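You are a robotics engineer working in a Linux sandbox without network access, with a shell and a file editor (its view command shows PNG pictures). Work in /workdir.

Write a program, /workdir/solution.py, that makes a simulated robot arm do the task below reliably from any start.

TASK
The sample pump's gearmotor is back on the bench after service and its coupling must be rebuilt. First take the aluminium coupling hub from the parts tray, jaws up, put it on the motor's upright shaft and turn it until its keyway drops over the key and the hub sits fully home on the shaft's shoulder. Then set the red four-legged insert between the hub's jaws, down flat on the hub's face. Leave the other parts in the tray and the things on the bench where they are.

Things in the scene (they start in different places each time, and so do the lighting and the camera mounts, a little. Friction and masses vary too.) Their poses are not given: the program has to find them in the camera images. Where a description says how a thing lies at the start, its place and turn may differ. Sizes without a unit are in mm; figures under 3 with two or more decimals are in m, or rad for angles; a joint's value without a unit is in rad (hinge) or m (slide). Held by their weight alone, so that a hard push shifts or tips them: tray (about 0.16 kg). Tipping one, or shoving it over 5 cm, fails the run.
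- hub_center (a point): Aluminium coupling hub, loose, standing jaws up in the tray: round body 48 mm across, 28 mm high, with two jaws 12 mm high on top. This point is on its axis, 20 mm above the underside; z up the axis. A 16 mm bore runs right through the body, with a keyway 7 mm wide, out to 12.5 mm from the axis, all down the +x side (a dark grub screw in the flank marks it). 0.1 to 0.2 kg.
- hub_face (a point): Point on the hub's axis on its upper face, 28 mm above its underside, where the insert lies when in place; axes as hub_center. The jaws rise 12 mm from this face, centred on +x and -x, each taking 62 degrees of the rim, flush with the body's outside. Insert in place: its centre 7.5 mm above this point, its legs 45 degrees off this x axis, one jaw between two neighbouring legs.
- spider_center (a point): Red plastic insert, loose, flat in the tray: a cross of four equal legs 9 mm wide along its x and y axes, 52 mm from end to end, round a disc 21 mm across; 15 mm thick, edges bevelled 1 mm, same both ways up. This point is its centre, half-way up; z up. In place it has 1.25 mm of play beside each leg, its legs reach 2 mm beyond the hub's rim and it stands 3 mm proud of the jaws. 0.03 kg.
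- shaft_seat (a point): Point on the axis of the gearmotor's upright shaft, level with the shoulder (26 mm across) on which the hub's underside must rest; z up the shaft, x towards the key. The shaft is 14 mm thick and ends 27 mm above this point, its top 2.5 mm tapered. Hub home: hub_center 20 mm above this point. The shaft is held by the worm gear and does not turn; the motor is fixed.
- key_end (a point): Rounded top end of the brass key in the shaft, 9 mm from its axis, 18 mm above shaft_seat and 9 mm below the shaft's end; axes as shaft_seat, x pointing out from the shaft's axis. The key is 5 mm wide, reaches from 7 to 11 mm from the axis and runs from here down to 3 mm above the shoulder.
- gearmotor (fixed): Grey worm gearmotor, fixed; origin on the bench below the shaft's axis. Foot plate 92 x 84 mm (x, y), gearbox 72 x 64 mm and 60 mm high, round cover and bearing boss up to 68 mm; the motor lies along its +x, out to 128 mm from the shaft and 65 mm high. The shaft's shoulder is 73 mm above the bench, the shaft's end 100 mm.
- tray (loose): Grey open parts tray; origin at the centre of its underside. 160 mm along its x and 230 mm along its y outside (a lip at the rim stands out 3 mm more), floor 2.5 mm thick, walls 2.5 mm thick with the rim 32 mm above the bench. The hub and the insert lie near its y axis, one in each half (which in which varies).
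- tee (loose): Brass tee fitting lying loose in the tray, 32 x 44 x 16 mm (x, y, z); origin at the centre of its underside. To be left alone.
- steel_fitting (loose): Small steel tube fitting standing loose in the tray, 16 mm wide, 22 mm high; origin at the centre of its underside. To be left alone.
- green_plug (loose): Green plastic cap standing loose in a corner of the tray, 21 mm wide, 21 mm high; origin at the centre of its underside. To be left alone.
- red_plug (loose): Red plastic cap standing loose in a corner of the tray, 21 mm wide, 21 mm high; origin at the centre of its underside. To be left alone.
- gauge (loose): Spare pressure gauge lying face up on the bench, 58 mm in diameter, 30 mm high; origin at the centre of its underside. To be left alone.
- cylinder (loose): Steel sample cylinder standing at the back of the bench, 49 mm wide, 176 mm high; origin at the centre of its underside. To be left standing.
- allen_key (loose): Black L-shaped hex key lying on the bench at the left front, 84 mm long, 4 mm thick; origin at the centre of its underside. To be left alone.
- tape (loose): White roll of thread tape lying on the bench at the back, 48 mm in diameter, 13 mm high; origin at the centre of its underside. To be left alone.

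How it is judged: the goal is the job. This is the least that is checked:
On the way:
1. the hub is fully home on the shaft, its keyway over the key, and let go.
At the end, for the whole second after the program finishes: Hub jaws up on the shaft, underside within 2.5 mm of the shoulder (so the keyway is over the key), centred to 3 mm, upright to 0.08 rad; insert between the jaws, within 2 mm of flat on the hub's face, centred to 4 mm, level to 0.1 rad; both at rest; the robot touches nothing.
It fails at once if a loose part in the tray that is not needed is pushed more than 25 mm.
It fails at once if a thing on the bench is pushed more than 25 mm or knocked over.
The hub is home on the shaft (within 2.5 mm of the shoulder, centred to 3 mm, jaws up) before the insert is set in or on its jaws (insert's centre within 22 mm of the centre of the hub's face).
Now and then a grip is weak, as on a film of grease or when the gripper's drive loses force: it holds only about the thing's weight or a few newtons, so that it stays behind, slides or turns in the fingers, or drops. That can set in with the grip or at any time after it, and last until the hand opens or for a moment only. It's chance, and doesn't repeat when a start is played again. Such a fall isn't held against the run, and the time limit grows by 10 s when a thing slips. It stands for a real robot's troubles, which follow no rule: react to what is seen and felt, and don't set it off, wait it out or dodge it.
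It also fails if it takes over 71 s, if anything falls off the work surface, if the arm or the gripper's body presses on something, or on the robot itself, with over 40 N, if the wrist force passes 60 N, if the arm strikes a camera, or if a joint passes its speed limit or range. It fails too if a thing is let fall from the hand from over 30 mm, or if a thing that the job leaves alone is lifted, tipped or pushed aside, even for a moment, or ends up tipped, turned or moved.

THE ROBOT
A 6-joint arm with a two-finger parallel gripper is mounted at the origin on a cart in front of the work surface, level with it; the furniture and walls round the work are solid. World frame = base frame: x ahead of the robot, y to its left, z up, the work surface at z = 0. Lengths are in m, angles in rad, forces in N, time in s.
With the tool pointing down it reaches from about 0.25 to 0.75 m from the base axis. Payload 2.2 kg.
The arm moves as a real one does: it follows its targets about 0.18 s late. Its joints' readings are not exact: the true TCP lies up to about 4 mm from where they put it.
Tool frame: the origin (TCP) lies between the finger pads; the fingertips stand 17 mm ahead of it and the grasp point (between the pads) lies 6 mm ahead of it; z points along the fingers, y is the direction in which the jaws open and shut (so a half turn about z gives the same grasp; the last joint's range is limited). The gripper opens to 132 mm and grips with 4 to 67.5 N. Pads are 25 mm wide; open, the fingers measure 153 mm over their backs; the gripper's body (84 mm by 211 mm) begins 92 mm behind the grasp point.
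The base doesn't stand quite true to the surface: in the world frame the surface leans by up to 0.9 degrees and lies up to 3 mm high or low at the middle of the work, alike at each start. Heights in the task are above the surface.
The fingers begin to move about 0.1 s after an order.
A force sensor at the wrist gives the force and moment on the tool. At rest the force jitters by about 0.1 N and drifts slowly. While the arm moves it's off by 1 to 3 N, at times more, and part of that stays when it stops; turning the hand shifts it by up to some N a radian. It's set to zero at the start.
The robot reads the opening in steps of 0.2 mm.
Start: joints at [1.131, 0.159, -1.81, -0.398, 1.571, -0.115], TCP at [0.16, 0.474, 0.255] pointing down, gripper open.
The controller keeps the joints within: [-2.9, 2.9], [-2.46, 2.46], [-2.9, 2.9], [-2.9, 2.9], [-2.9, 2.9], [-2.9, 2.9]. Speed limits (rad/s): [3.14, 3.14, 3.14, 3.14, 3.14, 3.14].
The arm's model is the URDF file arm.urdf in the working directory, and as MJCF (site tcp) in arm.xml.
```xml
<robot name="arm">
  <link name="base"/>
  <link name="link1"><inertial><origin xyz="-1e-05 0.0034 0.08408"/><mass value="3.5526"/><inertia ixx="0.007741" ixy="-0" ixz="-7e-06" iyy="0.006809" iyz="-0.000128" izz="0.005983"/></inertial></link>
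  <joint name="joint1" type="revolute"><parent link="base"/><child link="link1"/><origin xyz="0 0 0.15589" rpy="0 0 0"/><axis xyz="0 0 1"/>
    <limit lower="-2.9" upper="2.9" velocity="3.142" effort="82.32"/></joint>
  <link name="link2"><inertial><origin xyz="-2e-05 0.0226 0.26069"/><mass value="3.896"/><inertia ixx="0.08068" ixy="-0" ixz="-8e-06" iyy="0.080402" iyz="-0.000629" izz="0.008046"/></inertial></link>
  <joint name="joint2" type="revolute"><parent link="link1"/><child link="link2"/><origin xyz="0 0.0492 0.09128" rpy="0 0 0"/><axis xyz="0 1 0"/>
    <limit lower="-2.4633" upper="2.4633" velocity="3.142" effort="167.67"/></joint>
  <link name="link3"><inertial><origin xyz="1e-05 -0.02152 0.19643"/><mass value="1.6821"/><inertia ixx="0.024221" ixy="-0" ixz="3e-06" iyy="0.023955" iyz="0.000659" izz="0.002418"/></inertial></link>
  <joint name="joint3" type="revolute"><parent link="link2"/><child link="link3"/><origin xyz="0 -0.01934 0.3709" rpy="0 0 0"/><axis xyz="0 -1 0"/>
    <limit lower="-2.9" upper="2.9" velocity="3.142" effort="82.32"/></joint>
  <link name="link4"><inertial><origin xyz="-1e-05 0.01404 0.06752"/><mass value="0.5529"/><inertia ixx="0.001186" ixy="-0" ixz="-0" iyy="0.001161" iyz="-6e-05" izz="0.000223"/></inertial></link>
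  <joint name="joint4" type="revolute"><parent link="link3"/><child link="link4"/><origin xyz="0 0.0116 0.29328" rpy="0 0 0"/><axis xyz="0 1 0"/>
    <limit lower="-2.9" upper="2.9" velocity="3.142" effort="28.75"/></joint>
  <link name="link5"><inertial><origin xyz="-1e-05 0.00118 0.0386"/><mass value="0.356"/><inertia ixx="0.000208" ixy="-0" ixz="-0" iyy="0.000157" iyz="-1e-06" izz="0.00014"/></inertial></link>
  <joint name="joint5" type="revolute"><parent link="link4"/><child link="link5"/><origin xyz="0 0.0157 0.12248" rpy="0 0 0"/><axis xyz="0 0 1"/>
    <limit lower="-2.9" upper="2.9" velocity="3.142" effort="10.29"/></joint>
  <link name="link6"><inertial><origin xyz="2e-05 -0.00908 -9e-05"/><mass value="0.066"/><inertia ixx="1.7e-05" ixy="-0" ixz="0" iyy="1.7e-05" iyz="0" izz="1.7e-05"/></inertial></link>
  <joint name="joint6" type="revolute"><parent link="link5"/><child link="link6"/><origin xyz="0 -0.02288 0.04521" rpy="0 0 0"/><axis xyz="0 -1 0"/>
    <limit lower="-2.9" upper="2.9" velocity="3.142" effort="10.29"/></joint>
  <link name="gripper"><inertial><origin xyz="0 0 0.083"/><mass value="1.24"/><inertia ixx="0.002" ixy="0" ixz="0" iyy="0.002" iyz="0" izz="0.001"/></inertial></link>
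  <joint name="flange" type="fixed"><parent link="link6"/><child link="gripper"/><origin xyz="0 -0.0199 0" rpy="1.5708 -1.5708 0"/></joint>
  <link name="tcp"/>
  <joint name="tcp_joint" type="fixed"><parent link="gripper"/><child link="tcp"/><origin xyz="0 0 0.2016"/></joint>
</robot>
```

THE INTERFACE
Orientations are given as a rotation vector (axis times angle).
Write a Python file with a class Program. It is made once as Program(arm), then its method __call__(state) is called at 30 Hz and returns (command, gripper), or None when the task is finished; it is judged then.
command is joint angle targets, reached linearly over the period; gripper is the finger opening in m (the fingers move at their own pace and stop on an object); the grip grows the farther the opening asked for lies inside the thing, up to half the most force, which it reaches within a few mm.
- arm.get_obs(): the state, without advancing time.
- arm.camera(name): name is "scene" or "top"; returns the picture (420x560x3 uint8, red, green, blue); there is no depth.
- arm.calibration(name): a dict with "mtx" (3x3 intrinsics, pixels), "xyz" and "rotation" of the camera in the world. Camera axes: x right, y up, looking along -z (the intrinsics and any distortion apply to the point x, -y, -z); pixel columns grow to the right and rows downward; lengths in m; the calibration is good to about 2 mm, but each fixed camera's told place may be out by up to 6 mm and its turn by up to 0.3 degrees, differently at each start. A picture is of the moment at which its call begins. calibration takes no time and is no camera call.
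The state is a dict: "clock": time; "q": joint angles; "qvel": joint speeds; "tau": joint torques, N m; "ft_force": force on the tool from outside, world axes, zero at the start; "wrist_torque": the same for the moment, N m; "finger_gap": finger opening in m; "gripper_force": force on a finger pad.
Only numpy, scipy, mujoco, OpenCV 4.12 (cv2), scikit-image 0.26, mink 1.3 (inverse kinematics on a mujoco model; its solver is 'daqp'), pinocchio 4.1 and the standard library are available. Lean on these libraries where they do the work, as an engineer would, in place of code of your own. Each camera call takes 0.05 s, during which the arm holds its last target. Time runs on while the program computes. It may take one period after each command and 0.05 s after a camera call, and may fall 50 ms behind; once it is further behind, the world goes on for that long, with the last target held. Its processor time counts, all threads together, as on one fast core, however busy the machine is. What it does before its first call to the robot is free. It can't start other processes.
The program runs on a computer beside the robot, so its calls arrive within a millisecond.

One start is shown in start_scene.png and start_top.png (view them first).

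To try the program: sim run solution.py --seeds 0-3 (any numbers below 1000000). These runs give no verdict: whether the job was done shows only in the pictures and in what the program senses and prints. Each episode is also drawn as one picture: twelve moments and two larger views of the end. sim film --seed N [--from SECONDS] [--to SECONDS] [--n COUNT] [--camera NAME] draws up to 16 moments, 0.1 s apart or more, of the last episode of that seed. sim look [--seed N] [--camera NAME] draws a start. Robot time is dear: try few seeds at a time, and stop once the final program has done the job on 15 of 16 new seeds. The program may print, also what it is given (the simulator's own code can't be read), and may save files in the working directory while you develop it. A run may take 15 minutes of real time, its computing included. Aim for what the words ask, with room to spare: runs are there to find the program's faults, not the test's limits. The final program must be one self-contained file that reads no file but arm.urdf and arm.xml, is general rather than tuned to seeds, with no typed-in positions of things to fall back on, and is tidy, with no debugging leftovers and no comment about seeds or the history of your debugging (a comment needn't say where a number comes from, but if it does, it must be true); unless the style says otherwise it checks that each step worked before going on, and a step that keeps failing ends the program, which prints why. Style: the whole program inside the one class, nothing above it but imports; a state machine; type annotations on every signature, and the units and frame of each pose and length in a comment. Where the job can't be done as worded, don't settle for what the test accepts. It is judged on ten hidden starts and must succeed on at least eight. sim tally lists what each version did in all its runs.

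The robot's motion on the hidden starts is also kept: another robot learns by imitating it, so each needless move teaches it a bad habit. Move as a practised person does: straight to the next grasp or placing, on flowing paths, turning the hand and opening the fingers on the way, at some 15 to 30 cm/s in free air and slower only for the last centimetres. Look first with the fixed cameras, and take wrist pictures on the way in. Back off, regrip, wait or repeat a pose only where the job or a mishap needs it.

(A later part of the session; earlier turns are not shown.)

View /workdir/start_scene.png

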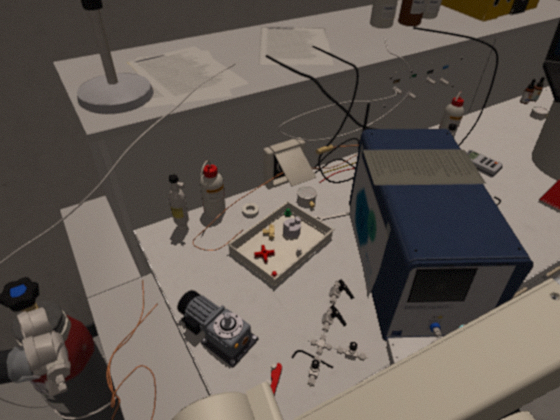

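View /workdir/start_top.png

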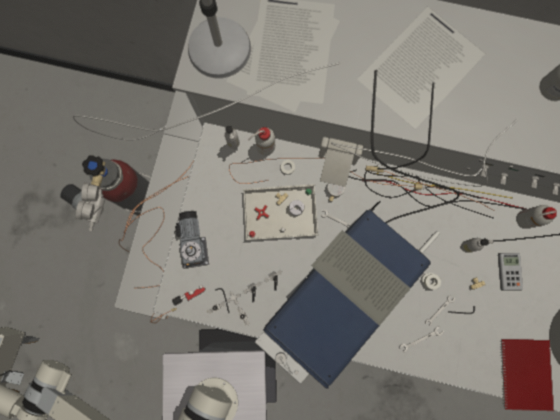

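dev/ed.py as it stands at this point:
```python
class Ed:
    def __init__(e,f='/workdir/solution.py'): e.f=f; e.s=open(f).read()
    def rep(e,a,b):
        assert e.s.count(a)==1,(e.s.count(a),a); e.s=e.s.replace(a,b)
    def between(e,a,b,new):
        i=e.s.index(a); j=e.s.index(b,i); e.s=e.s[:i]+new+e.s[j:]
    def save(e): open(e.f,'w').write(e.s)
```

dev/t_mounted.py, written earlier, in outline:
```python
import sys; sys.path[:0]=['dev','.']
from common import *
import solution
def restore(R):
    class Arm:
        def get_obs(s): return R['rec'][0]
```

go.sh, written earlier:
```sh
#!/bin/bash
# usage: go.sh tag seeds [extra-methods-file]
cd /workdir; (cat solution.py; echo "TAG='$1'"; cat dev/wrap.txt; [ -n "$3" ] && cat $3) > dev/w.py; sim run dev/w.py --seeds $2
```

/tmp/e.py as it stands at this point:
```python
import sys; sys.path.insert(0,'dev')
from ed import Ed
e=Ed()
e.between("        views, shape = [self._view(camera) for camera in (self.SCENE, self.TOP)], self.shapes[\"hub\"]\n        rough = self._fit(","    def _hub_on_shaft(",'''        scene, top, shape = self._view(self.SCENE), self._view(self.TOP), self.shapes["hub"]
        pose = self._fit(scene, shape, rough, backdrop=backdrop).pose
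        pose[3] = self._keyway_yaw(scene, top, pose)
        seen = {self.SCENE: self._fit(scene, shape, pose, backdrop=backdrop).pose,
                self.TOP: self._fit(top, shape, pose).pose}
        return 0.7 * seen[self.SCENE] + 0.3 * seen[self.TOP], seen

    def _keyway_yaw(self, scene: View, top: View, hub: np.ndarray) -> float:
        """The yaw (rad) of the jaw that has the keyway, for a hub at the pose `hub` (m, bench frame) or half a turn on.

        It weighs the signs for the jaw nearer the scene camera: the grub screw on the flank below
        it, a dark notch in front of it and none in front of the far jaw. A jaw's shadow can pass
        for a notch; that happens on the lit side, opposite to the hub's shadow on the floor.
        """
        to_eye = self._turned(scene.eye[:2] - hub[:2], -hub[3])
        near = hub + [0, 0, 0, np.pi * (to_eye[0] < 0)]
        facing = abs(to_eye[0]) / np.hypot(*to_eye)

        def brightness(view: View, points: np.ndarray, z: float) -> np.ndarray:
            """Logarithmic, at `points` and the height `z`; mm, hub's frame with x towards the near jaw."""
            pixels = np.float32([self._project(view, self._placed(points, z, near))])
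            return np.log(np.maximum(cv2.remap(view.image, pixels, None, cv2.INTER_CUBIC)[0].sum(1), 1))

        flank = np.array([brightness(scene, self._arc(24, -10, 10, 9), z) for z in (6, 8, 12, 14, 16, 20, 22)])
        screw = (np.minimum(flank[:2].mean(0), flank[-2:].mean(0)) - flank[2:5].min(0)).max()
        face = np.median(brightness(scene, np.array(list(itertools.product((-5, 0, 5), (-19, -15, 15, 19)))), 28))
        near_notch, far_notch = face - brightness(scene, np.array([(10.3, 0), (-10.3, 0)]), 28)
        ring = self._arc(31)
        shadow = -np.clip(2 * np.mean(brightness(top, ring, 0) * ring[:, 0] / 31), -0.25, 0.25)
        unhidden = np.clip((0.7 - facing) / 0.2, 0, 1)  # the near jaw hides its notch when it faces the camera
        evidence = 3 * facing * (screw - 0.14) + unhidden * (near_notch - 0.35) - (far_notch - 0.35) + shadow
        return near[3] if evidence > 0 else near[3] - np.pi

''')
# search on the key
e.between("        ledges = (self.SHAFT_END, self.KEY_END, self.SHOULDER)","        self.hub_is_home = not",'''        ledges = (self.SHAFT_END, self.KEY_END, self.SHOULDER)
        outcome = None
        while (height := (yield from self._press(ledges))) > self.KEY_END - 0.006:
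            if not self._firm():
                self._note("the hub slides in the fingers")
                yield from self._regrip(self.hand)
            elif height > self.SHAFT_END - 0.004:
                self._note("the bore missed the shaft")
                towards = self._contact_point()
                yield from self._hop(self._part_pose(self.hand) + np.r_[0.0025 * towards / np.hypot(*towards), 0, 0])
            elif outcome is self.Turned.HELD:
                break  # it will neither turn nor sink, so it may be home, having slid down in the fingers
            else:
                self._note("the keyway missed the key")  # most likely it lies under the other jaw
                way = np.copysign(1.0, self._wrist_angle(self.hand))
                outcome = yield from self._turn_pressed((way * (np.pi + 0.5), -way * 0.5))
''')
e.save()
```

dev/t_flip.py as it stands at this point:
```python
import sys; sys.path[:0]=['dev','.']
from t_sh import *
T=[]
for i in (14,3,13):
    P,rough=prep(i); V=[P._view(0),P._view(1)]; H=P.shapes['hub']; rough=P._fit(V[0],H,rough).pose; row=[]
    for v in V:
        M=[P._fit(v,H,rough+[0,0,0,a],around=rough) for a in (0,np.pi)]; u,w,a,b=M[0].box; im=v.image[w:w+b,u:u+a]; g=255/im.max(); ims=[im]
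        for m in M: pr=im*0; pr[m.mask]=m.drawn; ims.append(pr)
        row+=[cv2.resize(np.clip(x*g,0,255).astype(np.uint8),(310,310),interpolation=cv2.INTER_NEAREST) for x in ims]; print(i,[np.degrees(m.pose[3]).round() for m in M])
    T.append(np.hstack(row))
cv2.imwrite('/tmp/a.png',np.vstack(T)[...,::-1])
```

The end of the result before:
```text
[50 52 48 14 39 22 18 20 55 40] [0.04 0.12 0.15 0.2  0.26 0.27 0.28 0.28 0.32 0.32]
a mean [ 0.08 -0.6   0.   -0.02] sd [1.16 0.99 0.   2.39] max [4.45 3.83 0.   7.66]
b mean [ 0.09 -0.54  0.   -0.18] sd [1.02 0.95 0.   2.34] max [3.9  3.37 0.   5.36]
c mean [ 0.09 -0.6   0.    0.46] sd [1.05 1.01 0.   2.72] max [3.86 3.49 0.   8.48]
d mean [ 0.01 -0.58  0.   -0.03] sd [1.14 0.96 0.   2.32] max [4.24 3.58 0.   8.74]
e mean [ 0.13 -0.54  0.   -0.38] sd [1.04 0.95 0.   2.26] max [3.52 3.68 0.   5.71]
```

```bash
cd /workdir && cat > /tmp/e.py <<'EOF'
import sys; sys.path.insert(0,'dev')
from ed import Ed
e=Ed()
e.rep("""                outcome = yield from self._turn_pressed((way * (np.pi + 0.5), -way * 0.5))
""","""                outcome = yield from self._turn_pressed((way * (np.pi + 0.5), -way * 0.5))
                if outcome is self.Turned.FREE:
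                    yield from self._let_go()
                    raise self.Mishap("the keyway was not found within the wrist's range")
""")
e.save()
EOF
python /tmp/e.py
cat > dev/f5.txt <<'EOF'
    def _turn_pressed(s,t):
        r=yield from super()._turn_pressed(t); print('  %.1f turned'%s.obs['clock'],np.round(t,2),r,'wrist',s.obs['q'][5].round(2)); return r
    nk=0
    def _keyway_yaw(s,*a):
        s.nk+=1; y=super()._keyway_yaw(*a); print('  keyway',np.degrees(y).round())
        far=s._where('shaft')[0]>.6
        return y+(0 if s.nk>1 else np.pi if far else np.pi/2*0+np.pi)
    n_mount=0
    def _mount_hub(s):
        s.n_mount+=1; shaft=s._where('shaft')
        if s.n_mount==1 and shaft[0]<.6:   # leave it on the key
            yield from s._carry(np.r_[shaft[:2],s.SHAFT_END+0.005,shaft[3]])
            yield from s._press((s.SHAFT_END,s.KEY_END,s.SHOULDER))
            yield from s._let_go()
            raise s.Mishap('(injected) left on the key')
        return (yield from super()._mount_hub())
EOF
dev/go.sh l 101,102 dev/f5.txt
```

```text
seed 101: ran (58.6 s, 0.73 s of it while the program computed)
  peaks (forces smoothed over 0.04 s; joint_speed as a share of its limit): {'wrist_N': 29.43, 'joint_speed': 0.48}
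  printed:
    /workdir/dev/w.py:652: RuntimeWarning: divide by zero encountered in scalar divide
      entry, leave = (corner + (end - corner) * min(0.07 / np.linalg.norm(end - corner), 0.5)
    data/run_l_0.08975.pkl
      keyway 84.0
      grip hub [-20.   0.] [ 0.561 -0.165  0.002]
    5.4 s: MOUNT_HUB: the grip weakens at the lift
      5.4 sag 13.4
      11.0 stall z=89.1 dxy=[ 0.2 -0. ] dyaw=0.0 load=[-7.200e+00 -1.870e+00  1.866e+01 -2.000e-02 -8.000e-02 -1.000e-02] e=-0.1
    11.0 s: MOUNT_HUB: the keyway missed the key
      14.2 turned [-3.64  0.5 ] Turned.HELD wrist 1.31
      15.2 stall z=89.1 dxy=[ 0.2 -0. ] dyaw=0.0 load=[ -6.94 -10.66  17.63   1.38   1.17   0.18] e=-0.1
      grip insert [-105.   -5.] [ 0.599 -0.272  0.002]
      hub seen z=73 [-0.3 -2. ] yaw -2.4 misfit 1.03
    18.0 s: TAKE_INSERT: the hub was neither felt nor seen to go home
      hub seen z=73 [ 0.3 -2. ] yaw -0.8 misfit 1.03
      grip insert [-15.   5.] [ 0.599 -0.272  0.002]
      hub seen z=73 [-0.3 -2. ] yaw -1.7 misfit 1.03
    30.0 s: SET_INSERT: the hand ran into something
      33.3 stall z=124.7 dxy=[-0.2  1.9] dyaw=128.2 load=[-1.61e+00  2.44e+00  1.50e+01  2.10e-01  1.60e-01  1.00e-02] e=-0.1
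    33.3 s: SET_INSERT: the insert rests on the jaws
      35.2 turned [ 0.25 -0.25] Turned.FREE wrist 0.27
      40.5 stall z=117.6 dxy=[ 6.7 -0.5] dyaw=134.9 load=[ 2.050e+00 -1.580e+00  1.351e+01 -1.000e-02 -1.900e-01  1.000e-02] e=-0.1
    40.5 s: SET_INSERT: the insert rests on the jaws
      42.4 turned [ 0.25 -0.25] Turned.FREE wrist 0.26
      46.8 stall z=118.8 dxy=[ 1.8 -3.3] dyaw=134.6 load=[-6.51  2.03 15.96 -0.02 -0.19  0.07] e=-0.1
    46.8 s: SET_INSERT: the insert rests on the jaws
      48.7 turned [ 0.25 -0.25] Turned.FREE wrist 0.28
      52.6 stall z=118.9 dxy=[ 3.3 -1.2] dyaw=134.5 load=[-3.01 -0.22 12.98 -0.13 -0.08  0.04] e=-0.1
    52.6 s: SET_INSERT: the insert rests on the jaws
      54.5 turned [ 0.25 -0.25] Turned.FREE wrist 0.28
      57.2 stall z=119.2 dxy=[ 4.5 -3.2] dyaw=134.7 load=[ 0.77 -0.25  6.81  0.03 -0.04  0.  ] e=-0.1
    57.2 s: SET_INSERT: the insert rests on the jaws
    57.2 s: stopped in SET_INSERT: this step keeps failing
seed 102: ran (45.26 s, 1.16 s of it while the program computed)
  peaks (forces smoothed over 0.04 s; joint_speed as a share of its limit): {'wrist_N': 25.71, 'joint_speed': 0.5}
  printed:
    data/run_l_0.08273.pkl
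      keyway 210.0
      grip hub [-40.   0.] [ 0.555 -0.065  0.002]
      9.3 stall z=89.5 dxy=[ 0.1 -0. ] dyaw=-0.0 load=[-3.71 -0.09 13.95  0.07 -0.1  -0.02] e=-0.4
    9.5 s: MOUNT_HUB: (injected) left on the key
      hub seen z=100 [-3.1 -2.9] yaw -66.1 misfit 1.13
      keyway -69.0
      grip hub [10.  0.] [0.449 0.077 0.091]
      19.9 stall z=92.5 dxy=[-0.8 -1.2] dyaw=-0.1 load=[-7.54 -1.46 16.66  0.02  0.03 -0.04] e=-0.1
    19.9 s: MOUNT_HUB: the keyway missed the key
      21.9 turned [-3.64  0.5 ] Turned.DROPPED wrist -0.38
      22.8 stall z=89.7 dxy=[-0.8 -1.2] dyaw=-0.1 load=[-6.78 -0.32 17.07 -0.11  0.22 -0.05] e=-0.1
    22.8 s: MOUNT_HUB: the keyway missed the key
      32.8 turned [-3.64  0.5 ] Turned.FREE wrist -0.81
    33.0 s: MOUNT_HUB: the keyway was not found within the wrist's range
      hub seen z=91 [-5.4  0.7] yaw 49.0 misfit 0.85
      keyway 48.0
      grip hub [10.  0.] [0.449 0.077 0.091]
    39.7 s: MOUNT_HUB: the hand ran into something
      43.9 stall z=89.8 dxy=[ 0.2 -0.5] dyaw=-0.1 load=[-5.26 -0.07 16.49  0.04 -0.    0.02] e=-0.2
    43.9 s: MOUNT_HUB: the keyway missed the key
    43.9 s: stopped in MOUNT_HUB: this step keeps failing
seed 101 drawn, picture: /workdir/pics/film_95_101.png
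seed 102 drawn, picture: /workdir/pics/film_95_102.png
2 run
```

```bash
cd /workdir && OMP_NUM_THREADS=1 python - <<'EOF'
import sys; sys.path[:0]=['dev','.']
from t_mounted import *
T=[]
for f,(a,b) in (('data/run_l_0.08975.pkl',(9.3,15.6)),('data/run_l_0.08273.pkl',(18,33))):
  R=pickle.load(open(f,'rb')); sh=R['lm'][0]; P=restore(R); print(f,'key yaw',np.degrees(sh[3]))
  for l in R['rec'][::5 if a<10 else 10]:
    if a<l['clock']<b:
        F=l['ft_force']-l['tare'][:3]; M=l['wrist_torque']-l['tare'][3:]; M=M-np.cross([0,0,-.2266],F)
        print('%.2f'%l['clock'],(l['part'][:3]-sh[:3])*1e3,np.degrees(l['part'][3]-sh[3]).round(),'lead',(l['target']-l['hand'])[:3]*1e3,'F',F.round(1),'M',M,'gap %.1f'%(l['finger_gap']*1e3),l['gripper_force'].__round__(1))
  row=[]
  for n,o,im,c in [s for s in R['shots'] if s[1]['clock']>10]:
    v=P._view(int(n=='top')); u,w=P._project(v,sh[:3]+[0,0,.105]).round().astype(int); H=28 if n=='scene' else 18
    x=cv2.resize(im[w-H:w+H,u-H:u+H],(240,240),interpolation=cv2.INTER_CUBIC); cv2.putText(x,'%s %.1f'%(n,o['clock']),(3,15),0,.5,(255,255,0)); T.append(x)
  T+=[T[0]*0]*(-len(T)%8)
cv2.imwrite('/tmp/a.png',np.vstack([np.hstack(T[i:i+8]) for i in range(0,len(T),8)])[...,::-1])
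EOF
```

View /tmp/a.png

```text
data/run_l_0.08975.pkl key yaw -16.99999999999996
9.37 [-0.04 -0.   94.41] 0.0 lead [ 0.04 -0.   -3.28] F [-0.4  0.3 -1. ] M [-0.09 -0.07  0.02] gap 47.5 33.7
9.53 [ 0.01 -0.01 91.73] 0.0 lead [-0.01  0.01 -3.1 ] F [-0.3 -0.3 -0.3] M [ 0.06 -0.06 -0.01] gap 47.5 33.7
9.70 [ 0.89 -0.1  90.14] 0.0 lead [-0.91  0.1  -1.72] F [-2.  -0.1  6.6] M [-0.01  0.16  0.  ] gap 47.5 33.8
9.87 [ 0.97 -0.19 89.72] -0.0 lead [-1.67 -0.02 -2.29] F [-3.9 -1.3  8.7] M [-0.03 -0.06  0.01] gap 47.5 33.8
10.03 [ 0.99 -0.21 89.49] -0.0 lead [-2.45 -0.28 -2.78] F [-4.7 -1.8 11.9] M [ 0.02 -0.05  0.01] gap 47.5 33.8
10.20 [ 1.01 -0.23 89.2 ] -0.0 lead [-2.65 -0.32 -2.66] F [-6.5 -2.2 16.9] M [ 0.06 -0.07  0.  ] gap 47.5 33.8
10.37 [ 1.03 -0.24 89.08] -0.0 lead [-2.67 -0.31 -2.19] F [-6.9 -2.  18.9] M [0.01 0.04 0.01] gap 47.5 33.8
10.53 [ 1.03 -0.24 89.07] -0.0 lead [-2.67 -0.31 -1.77] F [-7.2 -1.9 18.7] M [-0.01 -0.08  0.01] gap 47.5 33.8
10.70 [ 1.03 -0.24 89.08] -0.0 lead [-2.67 -0.31 -1.35] F [-7.  -1.9 18.6] M [-0.02 -0.04 -0.  ] gap 47.5 33.8
10.87 [ 1.03 -0.24 89.07] -0.0 lead [-2.67 -0.31 -0.94] F [-7.2 -2.  18.9] M [ 0.   -0.07 -0.  ] gap 47.5 33.8
11.03 [ 1.03 -0.24 89.07] -0.0 lead [-2.67 -0.31 -0.44] F [-7.  -1.9 18.6] M [-0.01 -0.05  0.01] gap 47.5 33.8
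11.20 [ 1.02 -0.22 89.05] -1.0 lead [-2.66 -0.34 -0.07] F [-7.1 -1.6 17.8] M [-0.02 -0.23  0.06] gap 47.5 33.8
11.37 [ 1.   -0.11 89.05] -4.0 lead [-2.64 -0.45  0.23] F [-7.9  0.1 18.8] M [-0.08 -0.06  0.07] gap 47.5 33.8
11.53 [ 0.98 -0.01 89.05] -7.0 lead [-2.62 -0.54  0.78] F [-9.3  0.6 20.1] M [ 0.16 -0.    0.08] gap 47.5 33.8
11.70 [ 0.94 -0.   89.07] -11.0 lead [-2.58 -0.56  1.44] F [-7.7  0.  20.2] M [ 0.15 -0.02  0.07] gap 47.5 33.8
11.87 [ 0.84 -0.01 89.18] -15.0 lead [-2.61 -0.53  1.96] F [-2.4  0.1 15.9] M [0.01 0.05 0.03] gap 47.5 33.8
12.03 [ 0.73  0.   89.3 ] -19.0 lead [-2.49 -0.54  2.4 ] F [ 2.   0.  12.2] M [0.01 0.2  0.01] gap 47.5 33.8
12.20 [ 0.51  0.05 89.36] -23.0 lead [-2.02 -0.59  2.18] F [ 2.4  0.4 11.9] M [ 0.    0.15 -0.  ] gap 47.5 33.8
12.37 [ 0.54  0.29 89.43] -26.0 lead [-1.64 -0.75  2.03] F [ 3.1  1.2 13.4] M [0.02 0.5  0.02] gap 47.5 33.8
12.53 [ 0.49  0.29 89.44] -30.0 lead [-1.41 -0.65  2.47] F [ 2.5  1.1 14.8] M [-0.    0.34  0.06] gap 47.5 33.8
12.70 [ 0.42  0.27 89.52] -37.0 lead [-1.12 -0.55  2.7 ] F [ 2.7  0.4 13.2] M [0.04 0.39 0.05] gap 47.5 33.7
12.87 [ 0.1   0.55 89.37] -47.0 lead [-0.42 -0.85  2.65] F [ 2.   1.5 13.6] M [0.26 0.59 0.05] gap 47.5 33.7
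13.03 [ 0.39  0.39 89.72] -58.0 lead [-0.35 -0.75  1.97] F [ 3.7 -0.9 11.3] M [0.11 0.88 0.1 ] gap 47.5 33.7
13.20 [ 0.28  0.52 89.65] -70.0 lead [ 0.5  -1.17  1.01] F [ 5.  -1.2  8.4] M [0.55 1.09 0.14] gap 47.5 33.7
13.37 [ 0.56  0.3  89.96] -81.0 lead [ 0.73 -1.52 -0.33] F [ 3.  -5.   8.2] M [0.71 1.07 0.14] gap 47.5 33.7
13.53 [ 0.76  0.17 89.64] -93.0 lead [ 0.93 -2.59 -1.2 ] F [-1.5 -6.9 12.4] M [0.96 1.13 0.25] gap 47.5 33.7
13.70 [ 0.88 -0.15 89.21] -104.0 lead [ 0.28 -3.19 -1.01] F [-3.8 -7.9 13.8] M [0.98 1.11 0.23] gap 47.5 33.7
13.87 [ 0.87 -0.05 89.13] -115.0 lead [ 0.1  -3.48 -1.17] F [-7.2 -8.5 18. ] M [1.41 1.16 0.34] gap 47.5 33.7
14.03 [ 0.85 -0.22 89.03] -127.0 lead [ 0.13 -3.31 -1.24] F [ -4.5 -10.4  12.3] M [1.54 1.07 0.32] gap 47.5 33.7
14.20 [ 0.86 -0.14 89.13] -138.0 lead [-0.26 -3.74 -1.26] F [-11.2  -9.2  20.1] M [1.57 1.04 0.42] gap 47.5 33.7
14.37 [ 0.84 -0.28 89.07] -140.0 lead [-0.23 -3.6  -0.72] F [ -9.1 -10.6  17.4] M [1.7  1.08 0.27] gap 47.5 33.8
14.53 [ 0.84 -0.32 89.07] -136.0 lead [-0.24 -3.56 -0.58] F [ -7.7 -10.9  16.7] M [1.58 1.14 0.27] gap 47.5 33.8
14.70 [ 0.86 -0.37 89.11] -133.0 lead [-0.26 -3.51 -0.34] F [ -8.6 -11.4  18. ] M [1.56 0.93 0.23] gap 47.5 33.8
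14.87 [ 0.86 -0.38 89.1 ] -131.0 lead [-0.26 -3.5  -0.05] F [ -7.2 -10.8  17.7] M [1.34 1.13 0.23] gap 47.5 33.8
15.03 [ 0.86 -0.42 89.1 ] -129.0 lead [-0.25 -3.46  0.15] F [ -6.7 -11.   17.1] M [1.44 1.2  0.21] gap 47.5 33.8
15.20 [ 0.86 -0.39 89.11] -127.0 lead [-0.   -0.01 -0.  ] F [ -7.  -10.6  17.8] M [1.44 1.19 0.22] gap 47.5 33.8
15.37 [ 0.63  0.17 88.38] -127.0 lead [ 0.23 -0.57  2.77] F [ 4.2 -5.8  0.9] M [1.42 1.05 0.24] gap 62.5 0.0
15.53 [-1.13  0.27 87.44] -127.0 lead [ 1.99 -0.67 20.27] F [ 4.4 -6.2  1.2] M [1.5  1.1  0.25] gap 67.8 0.0
data/run_l_0.08273.pkl key yaw 6.000000000000009
18.11 [-0.01 -1.2  97.99] -0.0 lead [-1.87  1.85 -4.69] F [-4.9  1.8  1.6] M [0.1  0.11 0.01] gap 47.5 33.6
18.44 [-0.57 -1.27 93.  ] -0.0 lead [-2.61  2.23 -1.32] F [-5.3 -0.1  9.9] M [-0.03  0.05 -0.01] gap 47.5 33.8
18.77 [-0.61 -1.28 92.88] -0.0 lead [-2.86  2.21 -2.69] F [-4.1 -0.6 10.7] M [ 0.06  0.01 -0.02] gap 47.5 33.8
19.11 [-0.32 -1.32 92.53] -0.0 lead [-3.15  2.24 -3.  ] F [-7.2 -1.3 16.5] M [-0.01  0.09 -0.02] gap 47.5 33.9
19.44 [-0.23 -1.31 92.46] -0.0 lead [-3.24  2.24 -2.68] F [-7.4 -1.5 16.7] M [ 0.03  0.05 -0.02] gap 47.5 33.9
19.77 [-0.22 -1.31 92.46] -0.0 lead [-3.24  2.24 -2.45] F [-7.4 -1.4 16.5] M [-0.    0.04 -0.03] gap 47.5 33.9
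20.11 [-0.2  -1.25 92.47] -1.0 lead [-3.25  2.18 -2.36] F [-5.2 -0.6 14.5] M [0.1  0.08 0.  ] gap 47.5 33.9
20.44 [-0.33 -1.16 92.35] -8.0 lead [-3.13  2.09 -3.27] F [-4.   0.5  8.7] M [0.01 0.06 0.01] gap 47.5 33.8
20.77 [-0.19 -1.17 91.47] -16.0 lead [-3.27  2.09 -3.2 ] F [-7.3 -0.  15.7] M [-0.   -0.03  0.02] gap 47.5 33.9
21.11 [-0.26 -1.05 91.06] -24.0 lead [-3.2   1.97 -2.91] F [-6.2  1.  15.3] M [-0.01  0.16  0.02] gap 47.5 33.8
21.44 [-0.28 -0.74 90.71] -31.0 lead [-3.17  1.65 -3.12] F [-6.5  0.4 14.4] M [-0.03 -0.08  0.02] gap 47.5 33.8
21.77 [-0.23 -0.23 90.13] -49.0 lead [-3.22  1.13 -3.22] F [-2.7  2.5 10.1] M [-0.04  0.11  0.03] gap 47.5 33.8
22.11 [-0.03 -0.17 89.69] -58.0 lead [-3.46  1.19 -3.13] F [-6.5 -0.  17.7] M [-0.09  0.23 -0.03] gap 47.5 33.8
22.44 [-0.03 -0.19 89.66] -56.0 lead [-3.46  1.21 -2.75] F [-6.7 -0.8 16.8] M [-0.01  0.23 -0.03] gap 47.5 33.9
22.77 [-0.03 -0.19 89.66] -56.0 lead [-3.46  1.21 -2.4 ] F [-6.5 -0.3 17.1] M [-0.11  0.28 -0.04] gap 47.5 33.9
23.11 [-0.03 -0.07 89.67] -59.0 lead [-3.46  1.08 -2.12] F [-6.3  1.3 16.1] M [0.03 0.14 0.09] gap 47.5 33.9
23.44 [-0.02  0.03 89.66] -66.0 lead [-3.47  0.98 -2.22] F [-3.8  2.7 14.5] M [0.03 0.2  0.05] gap 47.5 33.8
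23.77 [ 0.01  0.18 89.68] -74.0 lead [-3.62  1.08 -2.72] F [-2.4  3.4 12.4] M [0.01 0.04 0.07] gap 47.5 33.8
24.11 [ 0.04  0.24 89.72] -81.0 lead [-3.7   1.12 -2.78] F [-2.3  3.3 14.3] M [0.09 0.18 0.08] gap 47.5 33.8
24.44 [ 0.14  0.47 89.8 ] -89.0 lead [-3.85  1.07 -2.79] F [-0.1  2.9 12.8] M [-0.1   0.28  0.07] gap 47.5 33.7
24.77 [ 0.34  0.78 89.98] -109.0 lead [-4.02  1.01 -1.85] F [ 1.2  2.9 16.5] M [0.06 0.35 0.09] gap 47.5 33.7
25.11 [ 0.82  1.32 90.67] -131.0 lead [-4.47  0.85  0.96] F [ 0.9  2.5 20.3] M [0.08 0.14 0.18] gap 47.5 33.7
25.44 [ 0.93  1.68 92.72] -154.0 lead [-3.9   1.26  0.08] F [ 2.5  1.4 17. ] M [0.19 0.04 0.15] gap 47.5 33.7
25.77 [ 1.35  1.78 94.26] -177.0 lead [-3.4   1.2  -0.11] F [ 6.3 -1.2 13.2] M [0.12 0.3  0.11] gap 47.5 33.6
26.11 [ 2.38  1.55 95.15] -200.0 lead [-3.87  1.08  0.65] F [ 1.6 -2.9 17.9] M [ 0.17 -0.04  0.07] gap 47.5 33.7
26.44 [ 2.45  1.2  95.89] -211.0 lead [-2.6   0.15 -0.26] F [ 3.7 -3.8 14.2] M [0.03 0.17 0.09] gap 47.5 33.6
26.77 [ 2.82  1.05 96.15] -218.0 lead [-2.19 -1.4  -0.99] F [ 1.7 -5.2 14. ] M [0.15 0.18 0.08] gap 47.5 33.6
27.11 [ 2.99  0.67 96.24] -226.0 lead [-2.16 -2.09 -0.9 ] F [-0.3 -2.2 14.7] M [0.17 0.15 0.07] gap 47.5 33.7
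27.44 [ 2.91  0.36 96.16] -230.0 lead [-2.08 -2.01  0.29] F [-0.3 -2.3 15. ] M [ 0.22  0.07 -0.01] gap 47.5 33.7
27.77 [ 2.74  0.38 96.2 ] -223.0 lead [-1.9  -2.09  2.1 ] F [ 0.1  0.3 13.2] M [ 0.13 -0.06 -0.01] gap 47.5 33.7
28.11 [ 1.94  0.46 96.48] -215.0 lead [-0.86 -2.14  1.32] F [1.7 0.9 9.9] M [ 0.04  0.13 -0.  ] gap 47.5 33.6
28.44 [ 1.82  0.65 96.38] -208.0 lead [-0.68 -2.28  0.02] F [1.3 1.2 7.8] M [0.18 0.14 0.01] gap 47.5 33.6
28.77 [ 1.63  0.88 96.19] -195.0 lead [-0.45 -2.38 -2.47] F [-0.5  2.3  4.1] M [0.16 0.13 0.01] gap 47.5 33.6
29.11 [ 2.5   1.26 94.48] -173.0 lead [-2.25 -1.85 -3.17] F [-3.6  3.2 10.1] M [0.16 0.43 0.02] gap 47.5 33.7
29.44 [ 1.74  1.26 92.99] -150.0 lead [-3.32 -0.44 -3.18] F [-5.1  4.2 11.7] M [0.08 0.26 0.02] gap 47.5 33.7
29.77 [ 0.6   1.11 91.63] -128.0 lead [-3.08  0.73 -3.31] F [-4.3  2.6 11.4] M [0.16 0.24 0.02] gap 47.5 33.7
30.11 [ 0.27  0.82 90.46] -105.0 lead [-2.95  0.98 -2.91] F [-5.2 -0.9 13.8] M [-0.08  0.33 -0.02] gap 47.5 33.8
30.44 [ 0.1   0.47 89.88] -87.0 lead [-3.33  1.   -3.1 ] F [-5.4 -1.9 13.8] M [-0.14  0.18 -0.05] gap 47.5 33.8
30.77 [ 0.03  0.33 89.78] -78.0 lead [-3.77  0.81 -3.5 ] F [-3.1 -2.6 12.2] M [-0.05  0.25 -0.04] gap 47.5 33.8
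31.11 [-0.1   0.15 89.67] -71.0 lead [-4.07  0.52 -3.83] F [-3.4 -3.3 14.1] M [-0.07  0.19 -0.08] gap 47.5 33.8
31.44 [-0.16  0.08 89.62] -63.0 lead [-4.17  0.44 -3.7 ] F [-3.  -3.5 15.4] M [-0.13  0.32 -0.08] gap 47.5 33.8
31.77 [-0.17 -0.13 89.61] -55.0 lead [-4.38  0.39 -3.62] F [-4.7 -5.1 16. ] M [ 0.05  0.06 -0.08] gap 47.5 33.9
32.11 [-0.16 -0.31 89.64] -48.0 lead [-4.39  0.58 -2.75] F [-8.6 -5.3 21.3] M [-0.13  0.07 -0.11] gap 47.5 34.0
32.44 [-0.14 -0.41 89.67] -40.0 lead [-4.41  0.67 -0.65] F [-10.1  -5.9  24.4] M [-0.17  0.06 -0.11] gap 47.5 34.0
32.77 [-0.57 -0.7  90.4 ] -32.0 lead [-3.89 -0.62 -0.36] F [ 2.4 -6.4 15.4] M [-0.17 -0.02 -0.13] gap 47.5 33.9
```

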